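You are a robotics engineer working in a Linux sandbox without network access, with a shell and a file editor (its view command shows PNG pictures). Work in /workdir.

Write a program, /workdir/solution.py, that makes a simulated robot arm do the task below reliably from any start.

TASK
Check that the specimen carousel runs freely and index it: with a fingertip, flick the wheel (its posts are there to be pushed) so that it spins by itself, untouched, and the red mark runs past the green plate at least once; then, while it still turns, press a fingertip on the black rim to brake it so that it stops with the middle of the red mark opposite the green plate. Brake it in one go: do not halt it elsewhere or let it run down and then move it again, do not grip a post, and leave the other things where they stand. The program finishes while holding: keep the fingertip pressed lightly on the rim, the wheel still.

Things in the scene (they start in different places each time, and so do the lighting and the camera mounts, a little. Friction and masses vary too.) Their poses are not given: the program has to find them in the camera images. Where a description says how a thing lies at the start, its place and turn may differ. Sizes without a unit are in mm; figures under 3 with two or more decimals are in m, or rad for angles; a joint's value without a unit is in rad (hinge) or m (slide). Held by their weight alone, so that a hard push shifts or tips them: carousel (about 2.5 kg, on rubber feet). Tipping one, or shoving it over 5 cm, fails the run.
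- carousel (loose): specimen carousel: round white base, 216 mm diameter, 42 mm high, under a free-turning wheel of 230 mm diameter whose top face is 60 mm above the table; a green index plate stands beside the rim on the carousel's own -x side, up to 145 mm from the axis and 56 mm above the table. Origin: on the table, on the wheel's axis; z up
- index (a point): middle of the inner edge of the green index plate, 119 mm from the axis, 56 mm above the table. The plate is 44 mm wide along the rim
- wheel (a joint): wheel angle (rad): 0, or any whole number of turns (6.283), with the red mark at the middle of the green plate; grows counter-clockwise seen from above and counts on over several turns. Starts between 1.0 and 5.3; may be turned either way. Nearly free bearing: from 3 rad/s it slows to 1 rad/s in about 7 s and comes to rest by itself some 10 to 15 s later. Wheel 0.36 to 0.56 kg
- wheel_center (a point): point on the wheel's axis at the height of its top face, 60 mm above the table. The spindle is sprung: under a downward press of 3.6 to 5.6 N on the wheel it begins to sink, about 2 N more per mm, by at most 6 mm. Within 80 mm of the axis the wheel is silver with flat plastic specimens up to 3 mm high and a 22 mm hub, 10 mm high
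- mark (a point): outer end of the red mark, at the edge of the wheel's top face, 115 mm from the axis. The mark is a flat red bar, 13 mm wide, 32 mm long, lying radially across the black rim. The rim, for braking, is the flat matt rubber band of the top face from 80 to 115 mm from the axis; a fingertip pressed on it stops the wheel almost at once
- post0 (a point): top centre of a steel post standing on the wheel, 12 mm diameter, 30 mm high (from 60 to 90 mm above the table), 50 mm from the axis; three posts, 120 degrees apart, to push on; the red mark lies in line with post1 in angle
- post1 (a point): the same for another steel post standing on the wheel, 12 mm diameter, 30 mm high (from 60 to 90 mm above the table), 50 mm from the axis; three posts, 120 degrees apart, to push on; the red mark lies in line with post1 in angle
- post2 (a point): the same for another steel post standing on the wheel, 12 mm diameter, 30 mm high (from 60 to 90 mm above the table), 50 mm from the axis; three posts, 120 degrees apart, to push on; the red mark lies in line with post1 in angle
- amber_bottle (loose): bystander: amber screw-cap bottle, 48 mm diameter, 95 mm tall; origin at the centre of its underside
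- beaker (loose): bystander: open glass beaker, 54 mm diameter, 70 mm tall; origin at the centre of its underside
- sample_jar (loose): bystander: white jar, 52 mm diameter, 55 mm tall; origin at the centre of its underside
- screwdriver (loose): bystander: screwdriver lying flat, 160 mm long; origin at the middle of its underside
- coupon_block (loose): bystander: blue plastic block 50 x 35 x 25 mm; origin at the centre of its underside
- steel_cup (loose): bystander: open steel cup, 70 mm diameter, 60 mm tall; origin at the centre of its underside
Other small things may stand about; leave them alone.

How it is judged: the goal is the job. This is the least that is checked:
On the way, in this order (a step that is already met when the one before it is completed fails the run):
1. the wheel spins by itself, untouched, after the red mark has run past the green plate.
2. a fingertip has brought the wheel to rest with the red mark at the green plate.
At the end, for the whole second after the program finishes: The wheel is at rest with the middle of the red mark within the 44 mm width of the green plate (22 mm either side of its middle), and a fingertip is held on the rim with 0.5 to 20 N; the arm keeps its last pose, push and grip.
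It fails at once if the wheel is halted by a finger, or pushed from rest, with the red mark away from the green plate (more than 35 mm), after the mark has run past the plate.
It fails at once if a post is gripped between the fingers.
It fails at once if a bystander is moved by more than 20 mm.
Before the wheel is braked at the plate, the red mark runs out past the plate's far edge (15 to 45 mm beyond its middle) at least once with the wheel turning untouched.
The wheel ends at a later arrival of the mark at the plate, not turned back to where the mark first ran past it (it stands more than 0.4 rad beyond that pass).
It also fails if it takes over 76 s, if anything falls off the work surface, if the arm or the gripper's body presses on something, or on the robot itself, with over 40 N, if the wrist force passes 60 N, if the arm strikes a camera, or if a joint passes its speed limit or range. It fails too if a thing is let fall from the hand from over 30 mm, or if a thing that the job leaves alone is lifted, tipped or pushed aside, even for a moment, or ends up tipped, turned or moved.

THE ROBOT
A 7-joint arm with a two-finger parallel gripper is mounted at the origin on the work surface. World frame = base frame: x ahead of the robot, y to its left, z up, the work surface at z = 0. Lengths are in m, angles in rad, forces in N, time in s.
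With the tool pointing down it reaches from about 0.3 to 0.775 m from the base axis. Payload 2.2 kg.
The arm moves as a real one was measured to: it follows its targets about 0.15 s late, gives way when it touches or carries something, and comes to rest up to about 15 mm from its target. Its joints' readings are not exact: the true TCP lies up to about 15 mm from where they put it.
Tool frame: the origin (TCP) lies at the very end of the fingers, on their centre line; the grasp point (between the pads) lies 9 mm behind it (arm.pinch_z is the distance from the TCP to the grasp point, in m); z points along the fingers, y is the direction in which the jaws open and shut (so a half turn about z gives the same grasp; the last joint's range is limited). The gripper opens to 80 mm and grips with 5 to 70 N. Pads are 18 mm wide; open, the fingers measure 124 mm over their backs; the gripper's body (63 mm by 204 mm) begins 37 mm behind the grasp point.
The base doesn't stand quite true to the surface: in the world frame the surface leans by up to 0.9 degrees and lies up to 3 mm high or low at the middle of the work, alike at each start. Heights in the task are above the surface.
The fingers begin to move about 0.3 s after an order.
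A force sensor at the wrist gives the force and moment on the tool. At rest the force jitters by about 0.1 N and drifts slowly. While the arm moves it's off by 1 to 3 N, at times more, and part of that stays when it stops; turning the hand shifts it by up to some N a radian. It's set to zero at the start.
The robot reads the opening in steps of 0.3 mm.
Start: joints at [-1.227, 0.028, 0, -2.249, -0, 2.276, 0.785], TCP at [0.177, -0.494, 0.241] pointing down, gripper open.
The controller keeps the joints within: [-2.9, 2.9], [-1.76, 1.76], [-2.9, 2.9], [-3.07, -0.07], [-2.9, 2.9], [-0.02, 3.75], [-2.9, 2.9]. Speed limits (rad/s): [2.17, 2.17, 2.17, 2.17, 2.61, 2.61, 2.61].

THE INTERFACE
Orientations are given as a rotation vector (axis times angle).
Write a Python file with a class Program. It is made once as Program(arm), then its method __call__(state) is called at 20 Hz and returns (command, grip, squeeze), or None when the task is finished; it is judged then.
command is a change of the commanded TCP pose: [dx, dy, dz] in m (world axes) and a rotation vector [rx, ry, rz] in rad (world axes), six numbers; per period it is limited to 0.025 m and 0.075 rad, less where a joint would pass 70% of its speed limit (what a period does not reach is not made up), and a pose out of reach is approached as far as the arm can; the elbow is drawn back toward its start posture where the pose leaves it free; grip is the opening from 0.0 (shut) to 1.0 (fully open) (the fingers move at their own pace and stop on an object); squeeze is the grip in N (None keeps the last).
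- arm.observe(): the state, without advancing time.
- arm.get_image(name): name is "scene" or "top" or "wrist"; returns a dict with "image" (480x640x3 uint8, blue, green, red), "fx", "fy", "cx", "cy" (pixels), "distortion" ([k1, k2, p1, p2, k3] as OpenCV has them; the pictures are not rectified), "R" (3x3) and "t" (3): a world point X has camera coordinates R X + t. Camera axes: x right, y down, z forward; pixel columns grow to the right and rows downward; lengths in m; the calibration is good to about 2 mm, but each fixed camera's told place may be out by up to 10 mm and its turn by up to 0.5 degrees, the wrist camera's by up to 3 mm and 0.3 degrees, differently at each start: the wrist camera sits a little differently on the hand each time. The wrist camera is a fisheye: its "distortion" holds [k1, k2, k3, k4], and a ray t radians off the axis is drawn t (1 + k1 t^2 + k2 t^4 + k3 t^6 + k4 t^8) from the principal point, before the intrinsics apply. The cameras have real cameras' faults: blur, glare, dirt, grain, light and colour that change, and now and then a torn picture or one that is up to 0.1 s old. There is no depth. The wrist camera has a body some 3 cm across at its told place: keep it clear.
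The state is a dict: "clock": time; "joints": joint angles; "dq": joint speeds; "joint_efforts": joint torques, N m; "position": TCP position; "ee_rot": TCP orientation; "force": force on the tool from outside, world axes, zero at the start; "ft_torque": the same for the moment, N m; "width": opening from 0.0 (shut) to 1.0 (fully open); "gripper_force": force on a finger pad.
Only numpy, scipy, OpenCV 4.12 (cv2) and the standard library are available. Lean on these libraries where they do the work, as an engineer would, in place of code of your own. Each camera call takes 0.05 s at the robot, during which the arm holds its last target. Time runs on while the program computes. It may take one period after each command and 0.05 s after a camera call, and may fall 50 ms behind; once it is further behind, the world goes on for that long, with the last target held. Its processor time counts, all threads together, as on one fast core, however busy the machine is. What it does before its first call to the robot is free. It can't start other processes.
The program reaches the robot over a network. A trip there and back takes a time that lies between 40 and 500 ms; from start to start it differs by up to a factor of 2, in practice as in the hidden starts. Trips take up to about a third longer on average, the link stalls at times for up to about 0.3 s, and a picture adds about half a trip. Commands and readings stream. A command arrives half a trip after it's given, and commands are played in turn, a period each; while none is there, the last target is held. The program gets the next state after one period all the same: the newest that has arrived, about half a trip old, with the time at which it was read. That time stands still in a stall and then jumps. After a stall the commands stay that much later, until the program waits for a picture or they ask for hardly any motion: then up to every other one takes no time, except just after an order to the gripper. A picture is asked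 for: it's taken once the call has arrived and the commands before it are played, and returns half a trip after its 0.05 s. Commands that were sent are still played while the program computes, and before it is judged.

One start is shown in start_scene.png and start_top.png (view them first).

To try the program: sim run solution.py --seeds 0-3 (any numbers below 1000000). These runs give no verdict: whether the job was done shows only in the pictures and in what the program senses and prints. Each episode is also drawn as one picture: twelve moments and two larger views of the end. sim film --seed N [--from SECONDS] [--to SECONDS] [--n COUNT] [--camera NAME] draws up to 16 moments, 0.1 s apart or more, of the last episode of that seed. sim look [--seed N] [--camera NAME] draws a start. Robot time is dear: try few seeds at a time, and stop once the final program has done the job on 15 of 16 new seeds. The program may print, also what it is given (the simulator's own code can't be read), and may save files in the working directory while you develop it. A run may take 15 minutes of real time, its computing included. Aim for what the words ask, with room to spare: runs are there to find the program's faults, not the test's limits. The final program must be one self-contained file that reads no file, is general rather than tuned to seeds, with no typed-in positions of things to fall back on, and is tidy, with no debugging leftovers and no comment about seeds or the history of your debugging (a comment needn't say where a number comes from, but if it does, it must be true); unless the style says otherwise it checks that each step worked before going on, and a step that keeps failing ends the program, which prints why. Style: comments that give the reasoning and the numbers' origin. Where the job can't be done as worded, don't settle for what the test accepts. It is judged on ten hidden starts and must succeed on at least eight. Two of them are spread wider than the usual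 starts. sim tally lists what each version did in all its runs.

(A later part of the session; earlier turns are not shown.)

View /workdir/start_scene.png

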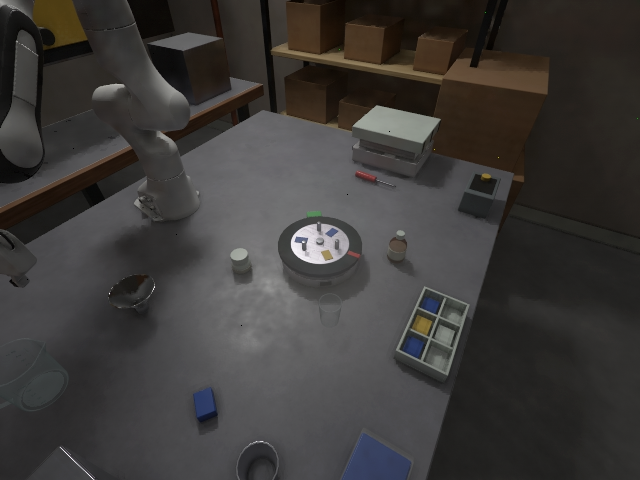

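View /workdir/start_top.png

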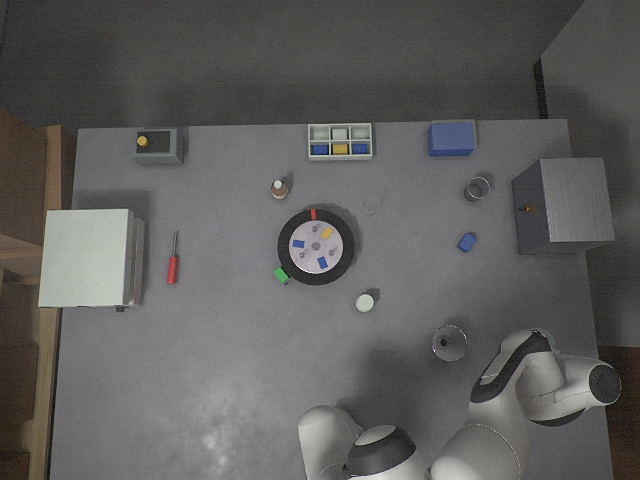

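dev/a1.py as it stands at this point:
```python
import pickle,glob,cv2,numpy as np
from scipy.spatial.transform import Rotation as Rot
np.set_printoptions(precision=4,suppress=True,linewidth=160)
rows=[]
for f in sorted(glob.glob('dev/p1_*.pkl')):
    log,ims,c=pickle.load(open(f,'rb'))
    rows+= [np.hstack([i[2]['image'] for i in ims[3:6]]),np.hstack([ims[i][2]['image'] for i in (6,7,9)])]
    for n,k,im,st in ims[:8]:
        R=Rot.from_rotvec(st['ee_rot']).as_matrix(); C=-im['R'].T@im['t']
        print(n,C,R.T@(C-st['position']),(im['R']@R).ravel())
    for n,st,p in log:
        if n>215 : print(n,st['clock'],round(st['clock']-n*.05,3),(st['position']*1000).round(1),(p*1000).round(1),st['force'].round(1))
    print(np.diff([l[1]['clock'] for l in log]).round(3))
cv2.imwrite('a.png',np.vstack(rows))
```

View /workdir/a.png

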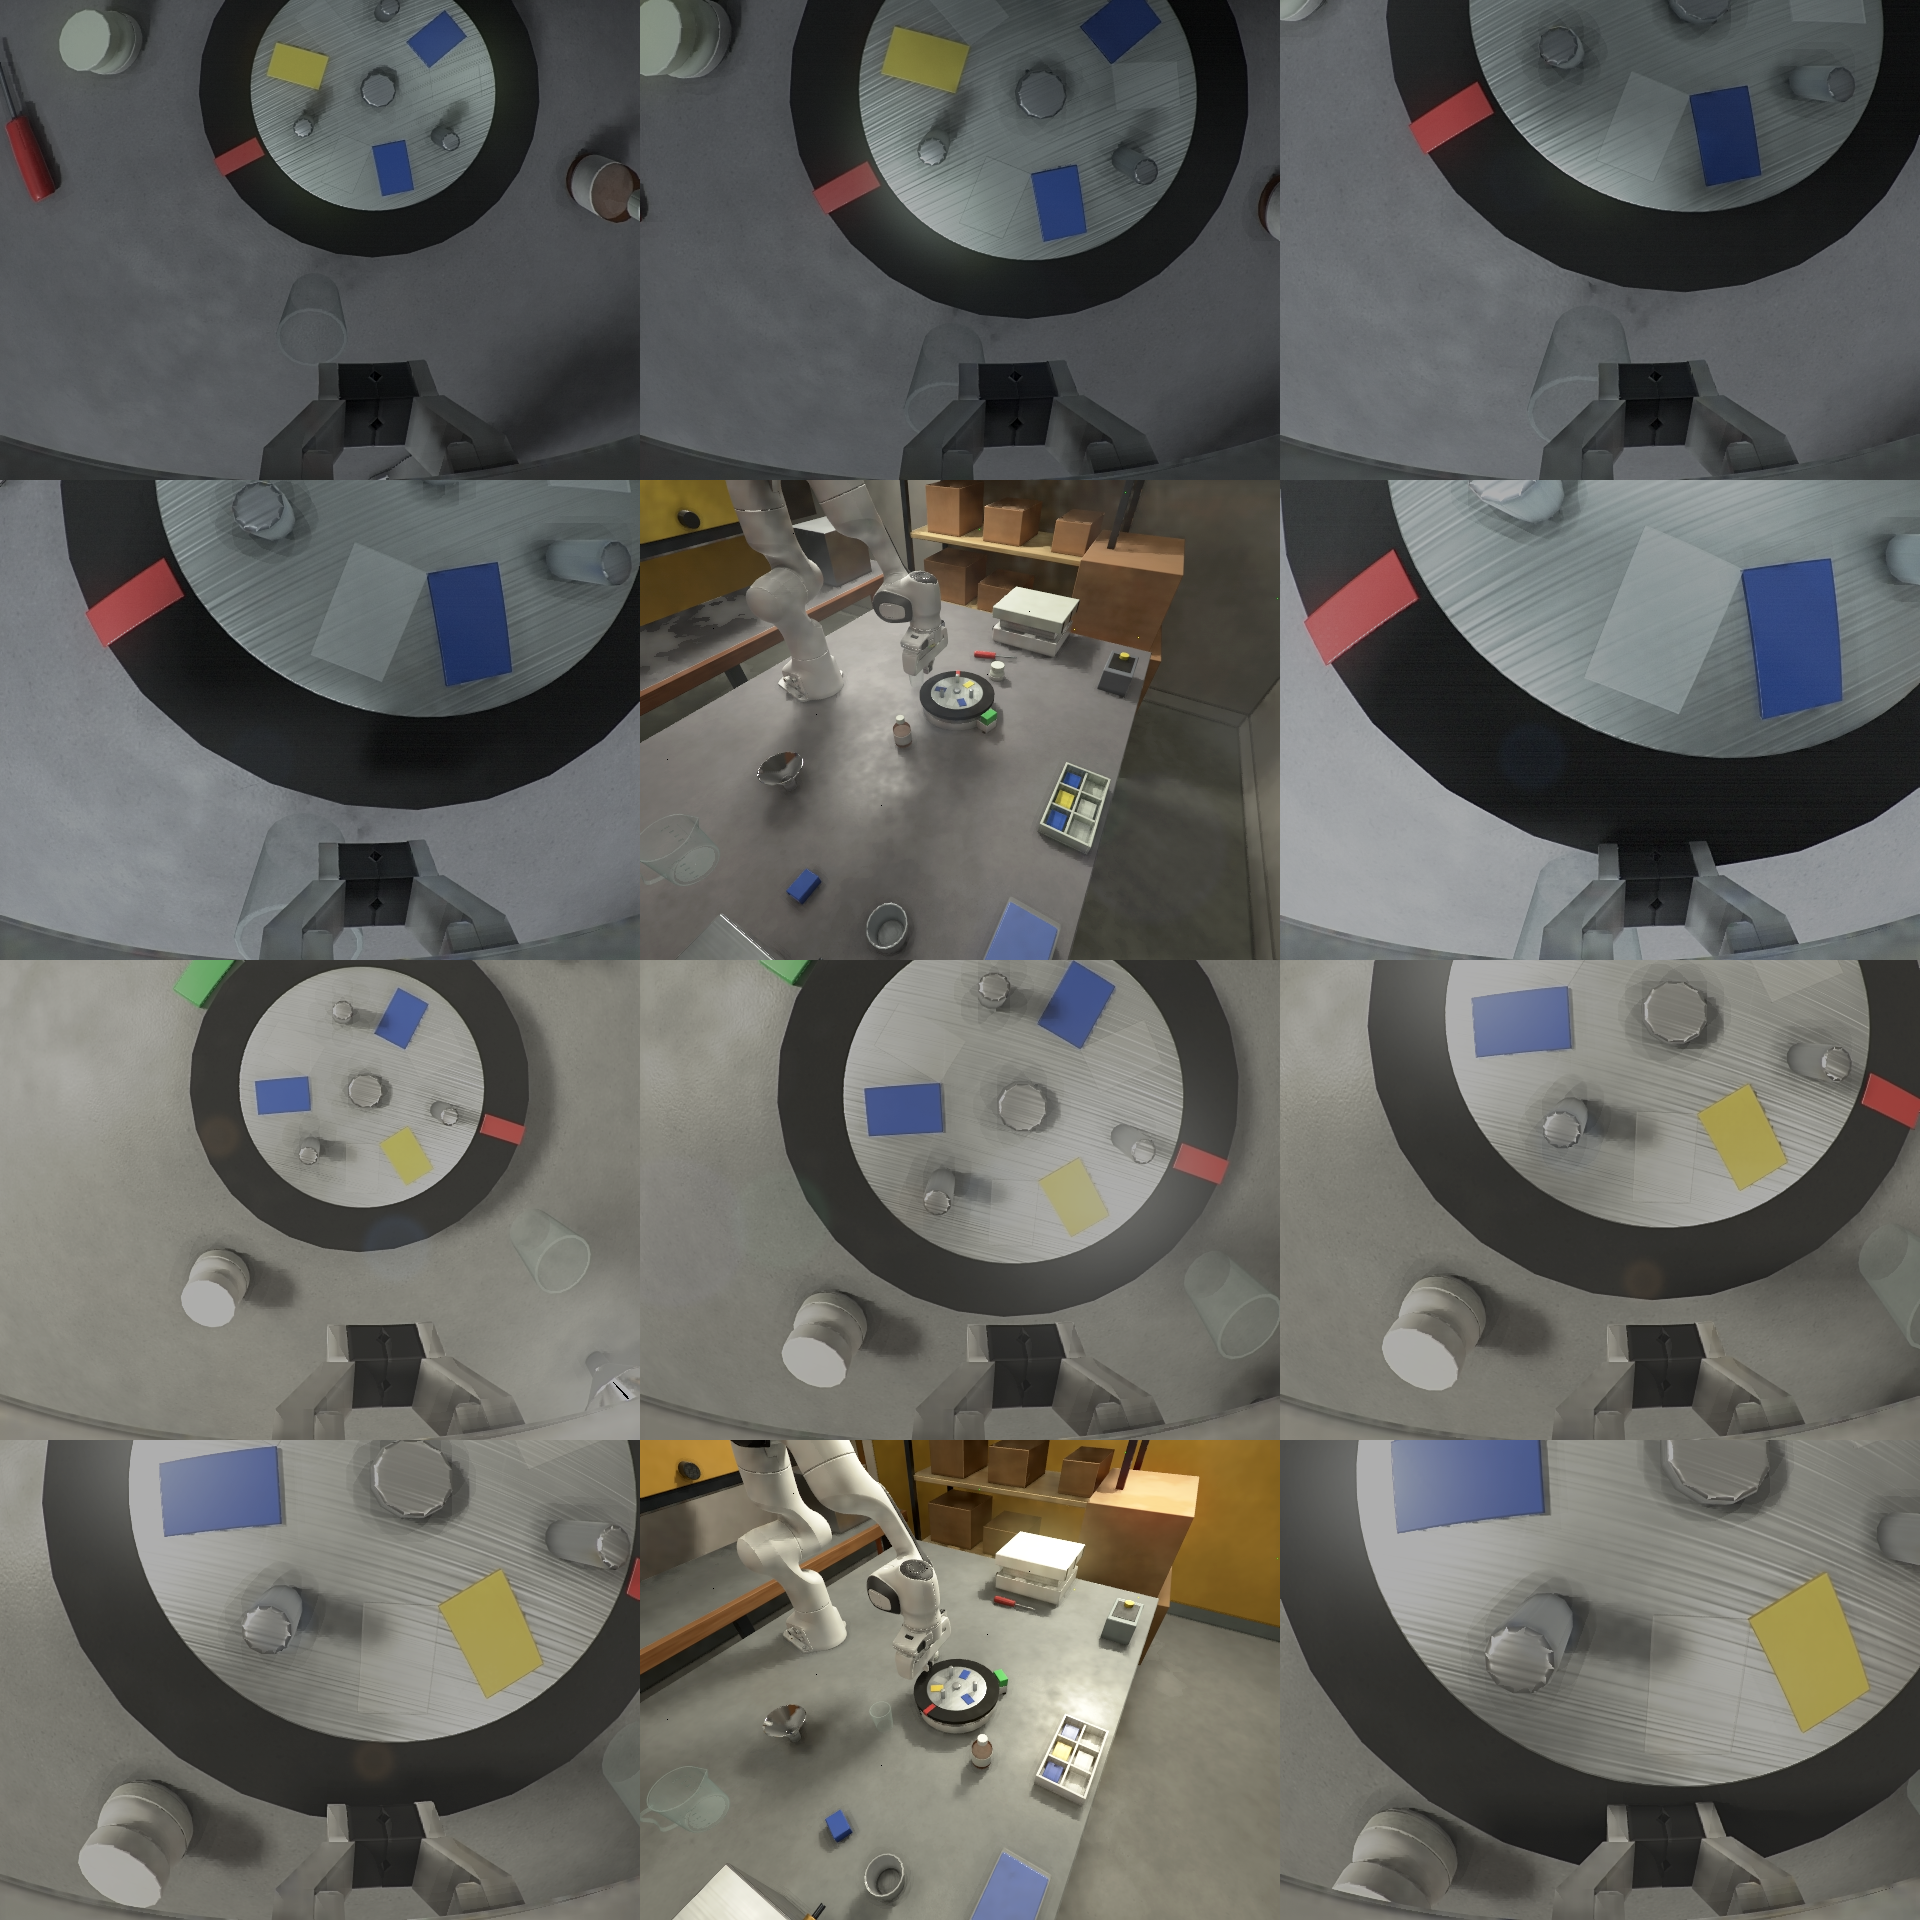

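```bash
cd /workdir; cat > solution.py <<'E'
"""Flick the specimen carousel, let it coast, and brake it with the red mark at the green plate.

1. Find the wheel with the top camera, then with the wrist camera. The wrist camera's told pose
   shares the error of the joint readings, so what it measures can be used as an arm target.
2. Touch the rim of the resting wheel once, to learn its height as the arm reads it.
3. Flick a post with the back of one of the shut fingers (shut fingers cannot grip it).
4. Hover just over the rim, follow the mark in pictures and fit the wheel's run-down.
5. Press once, timed for the last arrival of the mark at the plate: that is the slowest one,
   where an error of timing costs least.

The job is written as a generator that yields one arm command per period.
"""
import cv2
import numpy as np
from scipy.ndimage import gaussian_filter1d, minimum_filter1d
from scipy.optimize import brentq, least_squares
from scipy.spatial.transform import Rotation

TURN = 2 * np.pi
UP = np.array([0.0, 0.0, 1.0])

# From the task description (m, s).
PERIOD = 0.05
EXPOSURE = 0.05
TIME_LIMIT = 76.0
WHEEL_TOP = 0.060
RIM_INNER, RIM_OUTER = 0.080, 0.115
POST_CIRCLE, POST_RADIUS, POST_HEIGHT = 0.050, 0.006, 0.030
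MARK_WIDTH, PLATE_WIDTH = 0.013, 0.044
ARM_LAG = 0.15

# From wrist pictures of the shut fingers.
TIP_THICKNESS = 0.0135   # one fingertip, along the jaw direction
FINGER_ROW = 350         # the hand shows only below this picture row

# Heights of the TCP above the wheel's face.
SURVEY_HEIGHT = 0.19                  # wheel and plate fit in the wrist picture
CLEAR_HEIGHT = POST_HEIGHT + 0.020    # clears the posts although the arm may be 15 mm off
FLICK_HEIGHT = POST_HEIGHT / 2        # over the 10 mm hub, with 15 mm of post to push on
HOVER_HEIGHT = 0.005                  # surely untouched, yet a short and so well-timed stroke

# The bearing: dw/dt = -DRAG * (w + DRY). These values reproduce the description's run-down
# (3 to 1 rad/s in 7 s, rest 12 s later); they size the flick and start the fit.
DRAG, DRY = 0.136, 0.25
SPARE_TRAVEL = 4.0       # rad planned past the second arrival: too much costs a lap, too little the job
SLOWEST_ARRIVAL = 0.25   # rad/s; slower than this, the wheel might stop short of the plate

BRAKE_RADIUS = 0.099     # middle of the rim, plus 1.5 mm away from the raised specimens
PRESS_DEPTH = 0.005      # the arm gives about 0.7 N/mm on the rim (measured): some 3.5 N
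STROKE_TIME = 0.15
STROKE_DELAY = 0.27      # from the stroke's first command reaching the arm to the wheel's stop
HOLD_FORCE = (2.5, 5.0)  # N; light, and well inside the allowed 0.5 to 20 N


class Failure(Exception):
    """A step did not work and the job cannot go on."""


def wrap(angle):
    return (angle + np.pi) % TURN - np.pi


def radial(angle):
    """Horizontal unit vector(s) at the given azimuth."""
    return np.stack([np.cos(angle), np.sin(angle), np.zeros_like(angle)], axis=-1)


def azimuth(vector):
    return float(np.arctan2(vector[1], vector[0]))


class View:
    """One picture with its calibration, read at points of the world."""

    def __init__(self, name, shot):
        self.on_hand = name == "wrist"
        self.image = shot["image"]
        self.R, self.t = np.asarray(shot["R"]), np.asarray(shot["t"])
        self.focal = np.array([shot["fx"], shot["fy"]])
        self.principal = np.array([shot["cx"], shot["cy"]])
        self.distortion = np.asarray(shot["distortion"], float)
        self.origin = -self.R.T @ self.t

    def sample(self, points):
        """Colours (BGR) at a 2-D grid of world points, and which of them are in view."""
        local = points @ self.R.T + self.t
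        rays = (local[..., :2] / np.maximum(local[..., 2:], 1e-3)).reshape(-1, 1, 2)
        if self.on_hand:
            bent = cv2.fisheye.distortPoints(rays, np.eye(3), self.distortion)
        else:
            bent, _ = cv2.projectPoints(cv2.convertPointsToHomogeneous(rays), np.zeros(3),
                                        np.zeros(3), np.eye(3), self.distortion)
        pixels = (bent * self.focal + self.principal).reshape(*points.shape[:2], 2)
        rows, columns = self.image.shape[:2]
        limit = (columns - 1, FINGER_ROW if self.on_hand else rows - 1)
        seen = np.all((pixels >= 0) & (pixels <= limit), axis=-1)
        colours = cv2.remap(self.image, pixels.astype(np.float32), None, cv2.INTER_LINEAR,
                            borderMode=cv2.BORDER_REPLICATE)
        return colours.astype(np.float32), seen

    def unroll(self, centre, angles, radii):
        """Sample a level ring about centre: one row per angle, one column per radius."""
        return self.sample(centre + radial(angles)[:, None] * radii[:, None])


def brightness(colours):
    """Log of the strongest channel: coloured specimens count as bright, and exposure drops out."""
    return np.log(colours.max(axis=-1) + 10)


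def search_wheel(view):
    """Rough wheel centre: the best match, within the arm's reach, to a bright disc in a black ring."""
    step, half = 0.005, 26   # the template takes in 15 mm of table around the rim
    x, y = np.meshgrid(np.arange(0.0, 0.92, step), np.arange(-0.7, 0.7, step), indexing="ij")
    plane = np.stack([x, y, np.full_like(x, WHEEL_TOP)], axis=-1)
    offsets = np.arange(-half, half + 1) * step
    radius = np.hypot(*np.meshgrid(offsets, offsets))
    template = np.select([radius < RIM_INNER, radius < RIM_OUTER], [1.0, -1.0], 0.4)
    match = cv2.matchTemplate(brightness(view.sample(plane)[0]), template.astype(np.float32),
                              cv2.TM_CCOEFF_NORMED)
    _, score, _, (column, row) = cv2.minMaxLoc(match)
    return plane[row + half, column + half] if score > 0.55 else None   # the wheel scores about 0.9


def fit_wheel(view, guess):
    """Centre of the wheel's face from the rim's inner edge, or None.

    The outer edge is not used: seen aslant it merges with the wheel's black side.
    """
    angles = np.arange(120) * TURN / 120
    centre = np.array(guess)
    # The first window covers the 25 mm by which a fixed camera and the arm may disagree.
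    for window in (0.032, 0.012, 0.008):
        radii = RIM_INNER + np.arange(-window, window, 0.0005)
        colours, seen = view.unroll(centre, angles, radii)
        fall = -gaussian_filter1d(brightness(colours), 2, axis=1, order=1, mode="nearest")
        fall *= minimum_filter1d(seen, 9, axis=1)
        strength = fall.max(axis=1)
        sharp = strength > max(0.4 * np.percentile(strength, 85), 0.01)
        if sharp.sum() < 35:
            return None
        edge = (centre + radial(angles) * radii[fall.argmax(axis=1), None])[sharp, :2]
        circle = least_squares(lambda p: np.linalg.norm(edge - p[:2], axis=1) - p[2],
                               [*centre[:2], RIM_INNER], loss="cauchy", f_scale=window / 10)
        centre[:2] = circle.x[:2]
        if view.on_hand:   # this close, the circle's apparent size gives its distance too
            centre = view.origin + (centre - view.origin) * RIM_INNER / circle.x[2]
    on_circle = np.sum(np.abs(circle.fun) < 0.002) >= max(35, 0.7 * len(edge))
    plausible = abs(circle.x[2] - RIM_INNER) < 0.006 and abs(centre[2] - WHEEL_TOP) < 0.025
    return centre if on_circle and plausible else None


def find_patch(view, centre, radii, tint, width, contrast):
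    """Azimuth of a patch of known width and colour (tint: BGR weights) on a ring, or None."""
    count = 480
    step = TURN / count
    colours, seen = view.unroll(centre, np.arange(count) * step, radii)
    visible = seen.mean(axis=1) > 0.35
    if not visible.any():
        return None
    profile = (colours @ np.array(tint) * seen).sum(axis=1) / np.maximum(seen.sum(axis=1), 1)
    profile = gaussian_filter1d((profile - np.median(profile[visible])) * visible, 1, mode="wrap")
    peak = int(profile.argmax())
    if profile[peak] < contrast:
        return None
    # Take the run of samples above half the peak; it must be whole and about the right width.
    middle = count // 2
    profile, visible = np.roll(profile, middle - peak), np.roll(visible, middle - peak)
    low = profile < profile[middle] / 2
    run = np.arange(middle - low[middle::-1].argmax(), middle + low[middle:].argmax() + 1)
    if not visible[run].all() or not 0.6 < (len(run) - 2) * step * radii.mean() / width < 2.0:
        return None
    weights = np.clip(profile[run] / profile[middle], 0.3, 0.7) - 0.3   # only the flanks decide
    return wrap((peak - middle + np.average(run, weights=weights)) * step)


def find_mark(view, centre):
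    # Red minus green, a few mm inside the mark's ends. Lens flares reach about 15 grey levels.
    return find_patch(view, centre, np.linspace(0.087, 0.110, 10), (0, -1, 1), MARK_WIDTH, 22)


def find_plate(view, centre):
    # Green minus the other two, inside the plate's top (119 to 145 mm out, 4 mm below the face).
    return find_patch(view, centre - 0.004 * UP, np.linspace(0.125, 0.139, 8), (-0.5, 1, -0.5),
                      PLATE_WIDTH, 12)


class RunDown:
    """The coasting wheel. Angles count from the plate, in the direction of the spin."""

    def __init__(self, start, angle, speed):
        self.start = start
        self.prior = np.array([angle, speed, np.log(DRAG), np.log(DRY)])
        self.params = self.prior.copy()
        self.times, self.angles = [], []

    def angle(self, time, params=None):
        first, speed, *friction = self.params if params is None else params
        drag, dry = np.exp(friction)
        elapsed = np.minimum(time - self.start, np.log1p(max(speed, 0.0) / dry) / drag)
        return first - (speed + dry) * np.expm1(-drag * elapsed) / drag - dry * elapsed

    def time_at_speed(self, speed):
        drag, dry = np.exp(self.params[2:])
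        return self.start + np.log((max(self.params[1], speed) + dry) / (speed + dry)) / drag

    def time_at_angle(self, angle):
        """When the wheel gets there, or None if it stops short."""
        rest = self.time_at_speed(0.0)
        if self.angle(rest) <= angle:
            return None
        return brentq(lambda time: self.angle(time) - angle, self.start, rest)

    def add(self, time, angle):
        """Take in a sighting (known up to whole turns) and fit again."""
        expected = self.angle(time)
        self.times.append(time)
        self.angles.append(expected + wrap(angle - expected))
        times, angles = np.array(self.times), np.array(self.angles)
        # A sighting is good to about 0.02 rad, near one pixel of the scene camera. Older ones count
        # less, in case the friction law is not exact; the robust loss copes with stale pictures.
        noise = 0.02 * (1 + (time - times) / 4)
        spread = np.array([0.3, 0.8, 0.4, 0.6])   # a loose prior: it matters only at first

        def misfit(params):
            return np.r_[(self.angle(times, params) - angles) / noise,
                         (params - self.prior) / spread]

        self.params = least_squares(misfit, self.params, loss="soft_l1", x_scale=spread,
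                                    max_nfev=25).x


class Program:
    def __init__(self, arm):
        self.arm = arm
        self.state = None
        self.target = None        # commanded TCP position
        self.yaw = None           # commanded azimuth of the tool's x axis, the wrist camera's side
        self.centres = {}         # the wheel's centre as each camera has it: their told places differ
        self.call_times = []      # how long each camera call took
        self.job = self.run()

    def __call__(self, state):
        self.state = state
        try:
            return next(self.job), 0.0, 20.0   # the fingers stay shut throughout
        except StopIteration:
            return None
        except Failure as reason:
            print(f"Stopped: {reason}.")
            return None

    # ---- Motion ----

    def step_to(self, position, yaw=None):
        yaw = self.yaw if yaw is None else yaw
        command = np.r_[position - self.target, 0.0, 0.0, yaw - self.yaw]
        self.target, self.yaw = np.array(position), yaw
        return command

    def wait(self, duration):
        """Hold still; returns the mean upward force over the last four periods."""
        forces = []
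        for _ in range(round(duration / PERIOD)):
            yield np.zeros(6)
            forces.append(self.state["force"][2])
        return np.mean(forces[-4:])

    def move(self, position, yaw=None, speed=0.2):
        """A smooth straight move, far enough below the per-period limits that none of it is lost."""
        origin, first_yaw = self.target, self.yaw
        turn = 0.0 if yaw is None else yaw - first_yaw
        duration = max(np.linalg.norm(position - origin) / speed, abs(turn) / 0.85, 0.5)
        for u in np.linspace(0, 1, int(np.ceil(duration / PERIOD)) + 1)[1:]:
            share = u * u * (3 - 2 * u)
            yield self.step_to(origin + share * (position - origin), first_yaw + share * turn)

    def lower_to(self, position):
        """Come down onto a position, taking out the arm's standing error 10 mm above it.

        Joint friction leaves the arm a few mm short of its target, on the side it came from,
        so an error measured on the way down still holds at the bottom.
        """
        yield from self.move(position + 0.010 * UP, speed=0.07)
        yield from self.wait(0.45)
        error = self.state["position"] - self.target
        if np.linalg.norm(error) > 0.020:
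            raise Failure("the arm does not reach its place over the wheel")
        yield from self.move(position - error)
        yield from self.wait(0.45)

    def facing_axis(self, bearing):
        """Hand yaw, at this bearing from the axis, that puts the wrist camera over the wheel."""
        outward = azimuth(self.centres["top"])
        return outward + wrap(bearing + np.pi - outward)

    # ---- Seeing ----

    def trip(self):
        """The link's round trip: a camera call lasts one and a half of them plus the exposure."""
        return max(np.median(self.call_times[-15:]) - EXPOSURE, 0.0) / 1.5

    def picture(self, name):
        """A view and the time it was taken (None if a stall of the link leaves that in doubt)."""
        before = self.arm.observe()["clock"]
        view = View(name, self.arm.get_image(name))
        self.state = self.arm.observe()
        self.call_times.append(self.state["clock"] - before)
        trip = self.trip()
        regular = abs(self.call_times[-1] - EXPOSURE - 1.5 * trip) < 0.04 + trip / 3
        return view, self.state["clock"] - EXPOSURE - trip / 2 if regular else None

    def measure(self, name, what, reader, distance):
        """Read pictures until two agree within 2 mm, so that a torn one cannot mislead."""
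        readings = []
        for _ in range(8):
            reading = reader(self.picture(name)[0])
            if reading is not None:
                if any(distance(reading - other) < 0.002 for other in readings):
                    return reading
                readings.append(reading)
        raise Failure(f"the {name} camera does not show {what} clearly")

    def locate(self, name, guess=None):
        def reader(view):
            rough = search_wheel(view) if guess is None else guess
            return None if rough is None else fit_wheel(view, rough)

        self.centres[name] = self.measure(name, "the wheel", reader, np.linalg.norm)
        return self.centres[name]

    def bearing_of(self, what, finder, name="wrist"):
        return self.measure(name, what, lambda view: finder(view, self.centres[name]),
                            lambda turn: abs(wrap(turn)) * RIM_OUTER)

    def sight(self):
        """Add one sighting of the coasting mark to the fit; returns whether it was seen."""
        expected = self.plate + self.sense * self.wheel.angle(self.state["clock"] + self.trip())
        # The wrist camera is the sharper one, but sees only the stretch of rim beside the fingers.
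        ahead = self.centres["wrist"], expected + np.array([-0.15, 0.15]), np.array([BRAKE_RADIUS])
        name = "wrist" if self.hand_view and self.hand_view.unroll(*ahead)[1].all() else "scene"
        view, time = self.picture(name)
        mark = find_mark(view, self.centres[name])
        if mark is None or time is None:
            return False
        self.wheel.add(time, self.sense * (mark - self.plate))
        return True

    # ---- The steps ----

    def survey(self):
        """Look down on the whole carousel and refine its centre."""
        outward = azimuth(self.centres["top"])
        centre = self.centres.get("wrist", self.centres["top"])
        # The camera looks 20 degrees back at the fingers, so the hand goes 40 mm past the axis.
        yield from self.move(centre + 0.04 * radial(outward) + SURVEY_HEIGHT * UP, outward)
        yield from self.wait(0.5)
        self.locate("wrist", centre)

    def stand_over(self, offset, bearing):
        """Go above a spot on the wheel and locate the wheel from there; returns the spot.

        The error of the joint readings changes with the pose, hence the new look.
        """
        yield from self.move(self.centres["wrist"] + offset + CLEAR_HEIGHT * UP,
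                             self.facing_axis(bearing))
        yield from self.wait(0.5)
        return self.locate("wrist", self.centres["wrist"]) + offset

    def choose_brake_bearing(self, camera):
        """Behind the wheel as the scene camera sees it, so that the hand hides least of the rim."""
        centre = self.centres["wrist"]
        # Within 1.4 rad of the side facing the robot, the last joint stays well inside its range.
        bearings = azimuth(-centre) + np.linspace(-1.4, 1.4, 57)
        reach = np.linalg.norm((centre + BRAKE_RADIUS * radial(bearings))[:, :2], axis=1)
        cost = np.abs(wrap(bearings - azimuth(centre - camera)))
        cost += 10 * (np.abs(wrap(bearings - self.plate)) < 0.6)   # keep the stopped mark in sight
        cost += 100 * np.maximum(0.33 - reach, 0)                  # the reach begins near 0.3 m
        return bearings[cost.argmin()]

    def touch_rim(self, spot):
        """Feel for the rim of the resting wheel; returns the spot with the height found."""
        # The picture gives the height to about 4 mm (3 mm of it from the camera's mount).
        yield from self.lower_to(spot + 0.008 * UP)
        unloaded = yield from self.wait(0.2)
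        creep = 0.008 * PERIOD * UP
        heights = []
        while len(heights) < 3:   # three readings in a row, each 8 times the sensor's jitter
            if self.target[2] < spot[2] - 0.020:
                yield from self.move(spot + CLEAR_HEIGHT * UP)
                raise Failure("the fingertip does not find the rim")
            yield self.step_to(self.target - creep)
            pressed = self.state["force"][2] - unloaded > 0.8
            heights = heights + [self.state["position"][2]] if pressed else []
        rim = np.r_[spot[:2], heights[0]]
        # Leave as slowly: a quick lift drags the fingertip sideways and would set the wheel going.
        while self.state["position"][2] < rim[2] + 0.001 and self.target[2] < rim[2] + 0.020:
            yield self.step_to(self.target + creep)
        yield from self.move(rim + CLEAR_HEIGHT * UP)
        return rim

    def flick(self, mark):
        """Sweep a fingertip along the tangent through the post nearest the robot, then lift away."""
        # The short way to the plate is at least 1 rad, and the push takes only about 0.3 of it.
        self.sense = np.sign(wrap(self.plate - mark))
        angle = -abs(wrap(self.plate - mark))
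        spin = brentq(lambda w: RunDown(0.0, angle, w).angle(np.inf) - TURN - SPARE_TRAVEL, 0.1, 10)
        speed = spin * POST_CIRCLE

        posts = mark + np.arange(3) * TURN / 3
        post = posts[np.abs(wrap(posts - azimuth(-self.centres["wrist"]))).argmin()]
        along = radial(post + self.sense * np.pi / 2)
        run_up, push = 0.025, 0.010   # the run-up lets the lagging arm reach its speed
        behind = POST_CIRCLE * radial(post) - (POST_RADIUS + TIP_THICKNESS + run_up) * along
        start = yield from self.stand_over(behind, post)
        yield from self.lower_to(start + FLICK_HEIGHT * UP)

        self.wheel = RunDown(self.state["clock"] + self.trip() + ARM_LAG + run_up / speed, angle, spin)
        for _ in range(round((run_up + push) / (speed * PERIOD))):
            yield self.step_to(self.target + speed * PERIOD * along)
        # Slow down so that the post runs on ahead, and be up in 0.4 s, before the next comes round.
        for u in (np.arange(8) + 0.5) / 8:
            rise = (CLEAR_HEIGHT - FLICK_HEIGHT) * 6 * u * (1 - u) / 8
            yield self.step_to(self.target + speed * (1 - u) * PERIOD * along + rise * UP)

    def watch(self):
        """Follow the mark until its last arrival at the plate is near; returns that time."""
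        last_seen = self.state["clock"]
        while True:
            if self.sight():
                last_seen = self.state["clock"]
            now = self.state["clock"]
            if now - last_seen > 8.0:
                raise Failure("the red mark is lost from sight")
            if len(self.wheel.times) < 8:   # twice as many sightings as the fit has unknowns
                continue
            # Time for the stroke, for one more picture, and for that picture to stall 0.3 s.
            lead = self.trip() + STROKE_DELAY
            reserve = EXPOSURE + 1.5 * self.trip() + 0.3
            # The arrival at angle 0 is the free pass; braking is for a later one.
            goal = TURN * max(np.ceil(self.wheel.angle(now + lead) / TURN), 1)
            arrival = self.wheel.time_at_angle(goal)
            if arrival is None:
                if now > self.wheel.time_at_speed(0.0):
                    raise Failure("the wheel ran down before the mark came back to the plate")
            elif arrival - now < lead + reserve:
                latest = min(self.wheel.time_at_speed(SLOWEST_ARRIVAL), TIME_LIMIT - 6.0)
                if self.wheel.angle(latest) < goal + TURN:
                    return arrival

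    def brake(self, rim, arrival):
        """One stroke onto the rim, timed to stop the wheel at `arrival`; then trim the force."""
        hover = self.target
        depth = self.state["position"][2] - rim[2] + PRESS_DEPTH
        begin = arrival - self.trip() - STROKE_DELAY
        # Periods are counted, because the state's clock stands still in a stall.
        now, share, forces = self.state["clock"], 0.0, []
        while share < 1:
            forces.append(self.state["force"][2])
            share = np.clip((now + PERIOD - begin) / STROKE_TIME, 0, 1)
            yield self.step_to(hover - share * depth * UP)
            now = max(now + PERIOD, self.state["clock"])
        unloaded = np.median(forces)   # all were read before the lagging arm touched

        yield from self.wait(0.3)
        for _ in range(8):
            force = (yield from self.wait(0.5)) - unloaded
            if HOLD_FORCE[0] <= force <= HOLD_FORCE[1]:
                return force
            # 1 mm per N of error; eased off by no more than 1 mm at a time, so as never to let go.
            yield self.step_to(self.target + np.clip(force - np.mean(HOLD_FORCE), -3, 1) * 0.001 * UP)
        raise Failure(f"the press on the rim does not settle (now {force:.1f} N)")

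    def stop_error(self):
        """Distance along the rim by which the stopped mark is past the plate's middle."""
        for name in ("wrist", "scene", "top"):
            if find_mark(self.picture(name)[0], self.centres[name]) is not None:
                mark = self.bearing_of("the mark at rest", find_mark, name)
                return self.sense * wrap(mark - self.plate) * RIM_OUTER
        raise Failure("the wheel is held, but no camera shows where the mark stopped")

    def run(self):
        self.target = np.array(self.state["position"])
        self.yaw = azimuth(Rotation.from_rotvec(self.state["ee_rot"]).apply([1, 0, 0]))
        self.locate("scene", self.locate("top"))
        scene_camera = self.picture("scene")[0].origin
        self.plate = self.bearing_of("the green plate", find_plate, "top")

        yield from self.survey()
        bearing = self.choose_brake_bearing(scene_camera)
        spot = yield from self.stand_over(BRAKE_RADIUS * radial(bearing), bearing)
        centre_at_brake = self.centres["wrist"]
        rim = yield from self.touch_rim(spot)

        yield from self.survey()
        self.plate = self.bearing_of("the green plate", find_plate)
        yield from self.flick(self.bearing_of("the red mark", find_mark))

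        self.hand_view = None
        yield from self.move(rim + CLEAR_HEIGHT * UP, self.facing_axis(bearing))
        for _ in range(3):
            self.sight()
        yield from self.lower_to(rim + HOVER_HEIGHT * UP)
        self.centres["wrist"] = centre_at_brake
        self.hand_view = self.picture("wrist")[0]
        force = yield from self.brake(rim, self.watch())

        error = self.stop_error()
        if abs(error) > PLATE_WIDTH / 2:
            raise Failure(f"the mark stopped {error * 1000:+.0f} mm from the plate's middle, "
                          "and the wheel may not be moved again")
        print(f"Indexed: mark {error * 1000:+.1f} mm from the plate's middle, "
              f"holding with {force:.1f} N.")
E
cat > dev/a2.py <<'E'
import sys; sys.path.insert(0,'.')
from solution import *
import pickle,glob,time
np.set_printoptions(precision=4,suppress=True,linewidth=160)
for f in sorted(glob.glob('dev/p1_*.pkl')):
    log,ims,c=pickle.load(open(f,'rb'))
    t=time.process_time(); print(search_wheel(View('top',ims[2][2])),time.process_time()-t)
    for n,k,im,st in ims[:12]:
        v=View(n,im); t=time.process_time(); cc=fit_wheel(v,c); t1=time.process_time()
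        print(n,cc, None if cc is None else (find_mark(v,cc),find_plate(v,cc)),round(t1-t,3),round(time.process_time()-t1,3))
E
python3 dev/a2.py
```

```text
[0.445 0.15  0.06 ] 0.043767447000000015
scene [0.4543 0.1307 0.06  ] (np.float64(2.0485301963046503), np.float64(-0.2962052962250219)) 0.017 0.004
wrist None None 0.003 0.0
top [0.4426 0.149  0.06  ] (np.float64(2.055722333067001), np.float64(-0.28473152699769777)) 0.014 0.003
wrist [0.453  0.1282 0.0656] (np.float64(2.03747113775964), None) 0.009 0.002
wrist [0.4536 0.1304 0.0655] (np.float64(2.0416974024715326), None) 0.008 0.002
wrist [0.4534 0.1316 0.0654] (np.float64(2.0470297922878196), None) 0.01 0.002
wrist [0.4532 0.1322 0.0648] (np.float64(2.0449849637518263), None) 0.008 0.002
scene [0.4545 0.1307 0.06  ] (np.float64(2.049539423521777), np.float64(-0.2934728275933942)) 0.015 0.004
top [0.4431 0.1487 0.06  ] (np.float64(2.0271025768992423), np.float64(-0.28257029619932084)) 0.014 0.004
wrist [0.453  0.1329 0.0626] (np.float64(2.0369079617664667), None) 0.01 0.002
wrist [0.4531 0.133  0.0627] (np.float64(2.0376826246021498), None) 0.01 0.002
wrist [0.453  0.1329 0.0627] (np.float64(2.037162582674773), None) 0.009 0.002
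[ 0.555 -0.025  0.06 ] 0.0388221849999999
scene [ 0.5402 -0.0208  0.06  ] (np.float64(-1.7952077062686937), np.float64(0.8816565124759306)) 0.018 0.003
wrist None None 0.003 0.0
top [ 0.5539 -0.0253  0.06  ] (np.float64(-1.789586282056911), np.float64(0.9201137651551248)) 0.015 0.003
wrist [ 0.5422 -0.039   0.0666] (np.float64(-1.8181936884881216), None) 0.01 0.002
wrist [ 0.5431 -0.037   0.0665] (np.float64(-1.818682359794746), None) 0.01 0.002
wrist [ 0.5435 -0.036   0.0666] (np.float64(-1.815962297486978), None) 0.009 0.002
wrist [ 0.5437 -0.0354  0.0662] (None, None) 0.009 0.002
scene [ 0.5402 -0.0207  0.06  ] (np.float64(-1.795567238112242), np.float64(0.8809491991389375)) 0.016 0.004
top [ 0.5536 -0.0253  0.06  ] (np.float64(-1.7745925369341125), np.float64(0.9194040356022857)) 0.015 0.003
wrist [ 0.5441 -0.0348  0.0655] (None, None) 0.01 0.002
wrist [ 0.5441 -0.0348  0.0655] (None, None) 0.01 0.002
wrist [ 0.5442 -0.0348  0.0655] (None, None) 0.01 0.002
```

```bash
cd /workdir; cat > dev/wrap.py <<'E'

import pickle, time as _t
_P=Program
class Program(_P):
    def __init__(s,arm):
        super().__init__(arm); s.log=[]; s.ims=[]; s.info={}
    def picture(s,name):
        v,t=super().picture(name); s.ims.append((name,t,s.state['clock'],dict(v.__dict__),dict(s.centres))); return v,t
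    def brake(s,rim,arrival):
        s.info.update(rim=rim,arrival=arrival,trip=s.trip(),tb=s.state['clock'],params=s.wheel.params,prior=s.wheel.prior,start=s.wheel.start)
        return (yield from super().brake(rim,arrival))
    def __call__(s,st):
        r=super().__call__(st)
        s.log.append(np.r_[st['clock'],st['position'],s.target,st['force'],st['joints']])
        if r is None:
            for n in ('scene','top','wrist'): s.picture(n)
            w=getattr(s,'wheel',None); c=s.centres.get('top',[0,0])
            name='dev/r_%d_%d.pkl'%(c[0]*1000,c[1]*1000); print(name)
            pickle.dump(dict(log=np.array(s.log),ims=s.ims,info=s.info,T=w and w.times,A=w and w.angles,plate=getattr(s,'plate',0),sense=getattr(s,'sense',0),calls=s.call_times),open(name,'wb'))
        return r
E
cat solution.py dev/wrap.py > dev/logged.py; sim run dev/logged.py --seeds 1-3
```

```text
seed 1: ran (35.93 s, 0.11 s of it while the program computed)
  peaks (forces smoothed over 0.04 s; joint_speed as a share of its limit): {'wrist_N': 5.04, 'joint_speed': 0.55}
  printed:
    Indexed: mark +8.3 mm from the plate's middle, holding with 4.4 N.
    dev/r_442_148.pkl
seed 2: stopped at 36.12 s: the program stopped with an error, or used up its computing time (36.12 s, 0.05 s of it while the program computed)
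  peaks (forces smoothed over 0.04 s; joint_speed as a share of its limit): {'wrist_N': 2.79, 'joint_speed': 0.55}
  printed:
    Traceback (most recent call last):
      File "/workdir/dev/logged.py", line 532, in __call__
        pickle.dump(dict(log=np.array(s.log),ims=s.ims,info=s.info,T=w and w.times,A=w and w.angles,plate=getattr(s,'plate',0),sense=getattr(s,'sense',0),calls=s.call_times),open(name,'wb'))
        ~~~~~~~~~~~^^^^^^^^^^^^^^^^^^^^^^^^^^^^^^^^^^^^^^^^^^^^^^^^^^^^^^^^^^^^^^^^^^^^^^^^^^^^^^^^^^^^^^^^^^^^^^^^^^^^^^^^^^^^^^^^^^^^^^^^^^^^^^^^^^^^^^^^^^^^^^^^^^^^^^^^^^^^^^^^^^^^^^^^^^^
    OSError: [Errno 27] File too large
    Stopped: the wheel ran down before the mark came back to the plate.
    dev/r_553_-25.pkl
seed 3: ran (19.78 s, 0.05 s of it while the program computed)
  peaks (forces smoothed over 0.04 s; joint_speed as a share of its limit): {'wrist_N': 2.47, 'joint_speed': 0.55}
  printed:
    Stopped: the wrist camera does not show the green plate clearly.
    dev/r_572_-5.pkl
seed 1 drawn, picture: /workdir/pics/film_5_1.png
seed 2 drawn, picture: /workdir/pics/film_5_2.png
seed 3 drawn, picture: /workdir/pics/film_5_3.png
3 run
```

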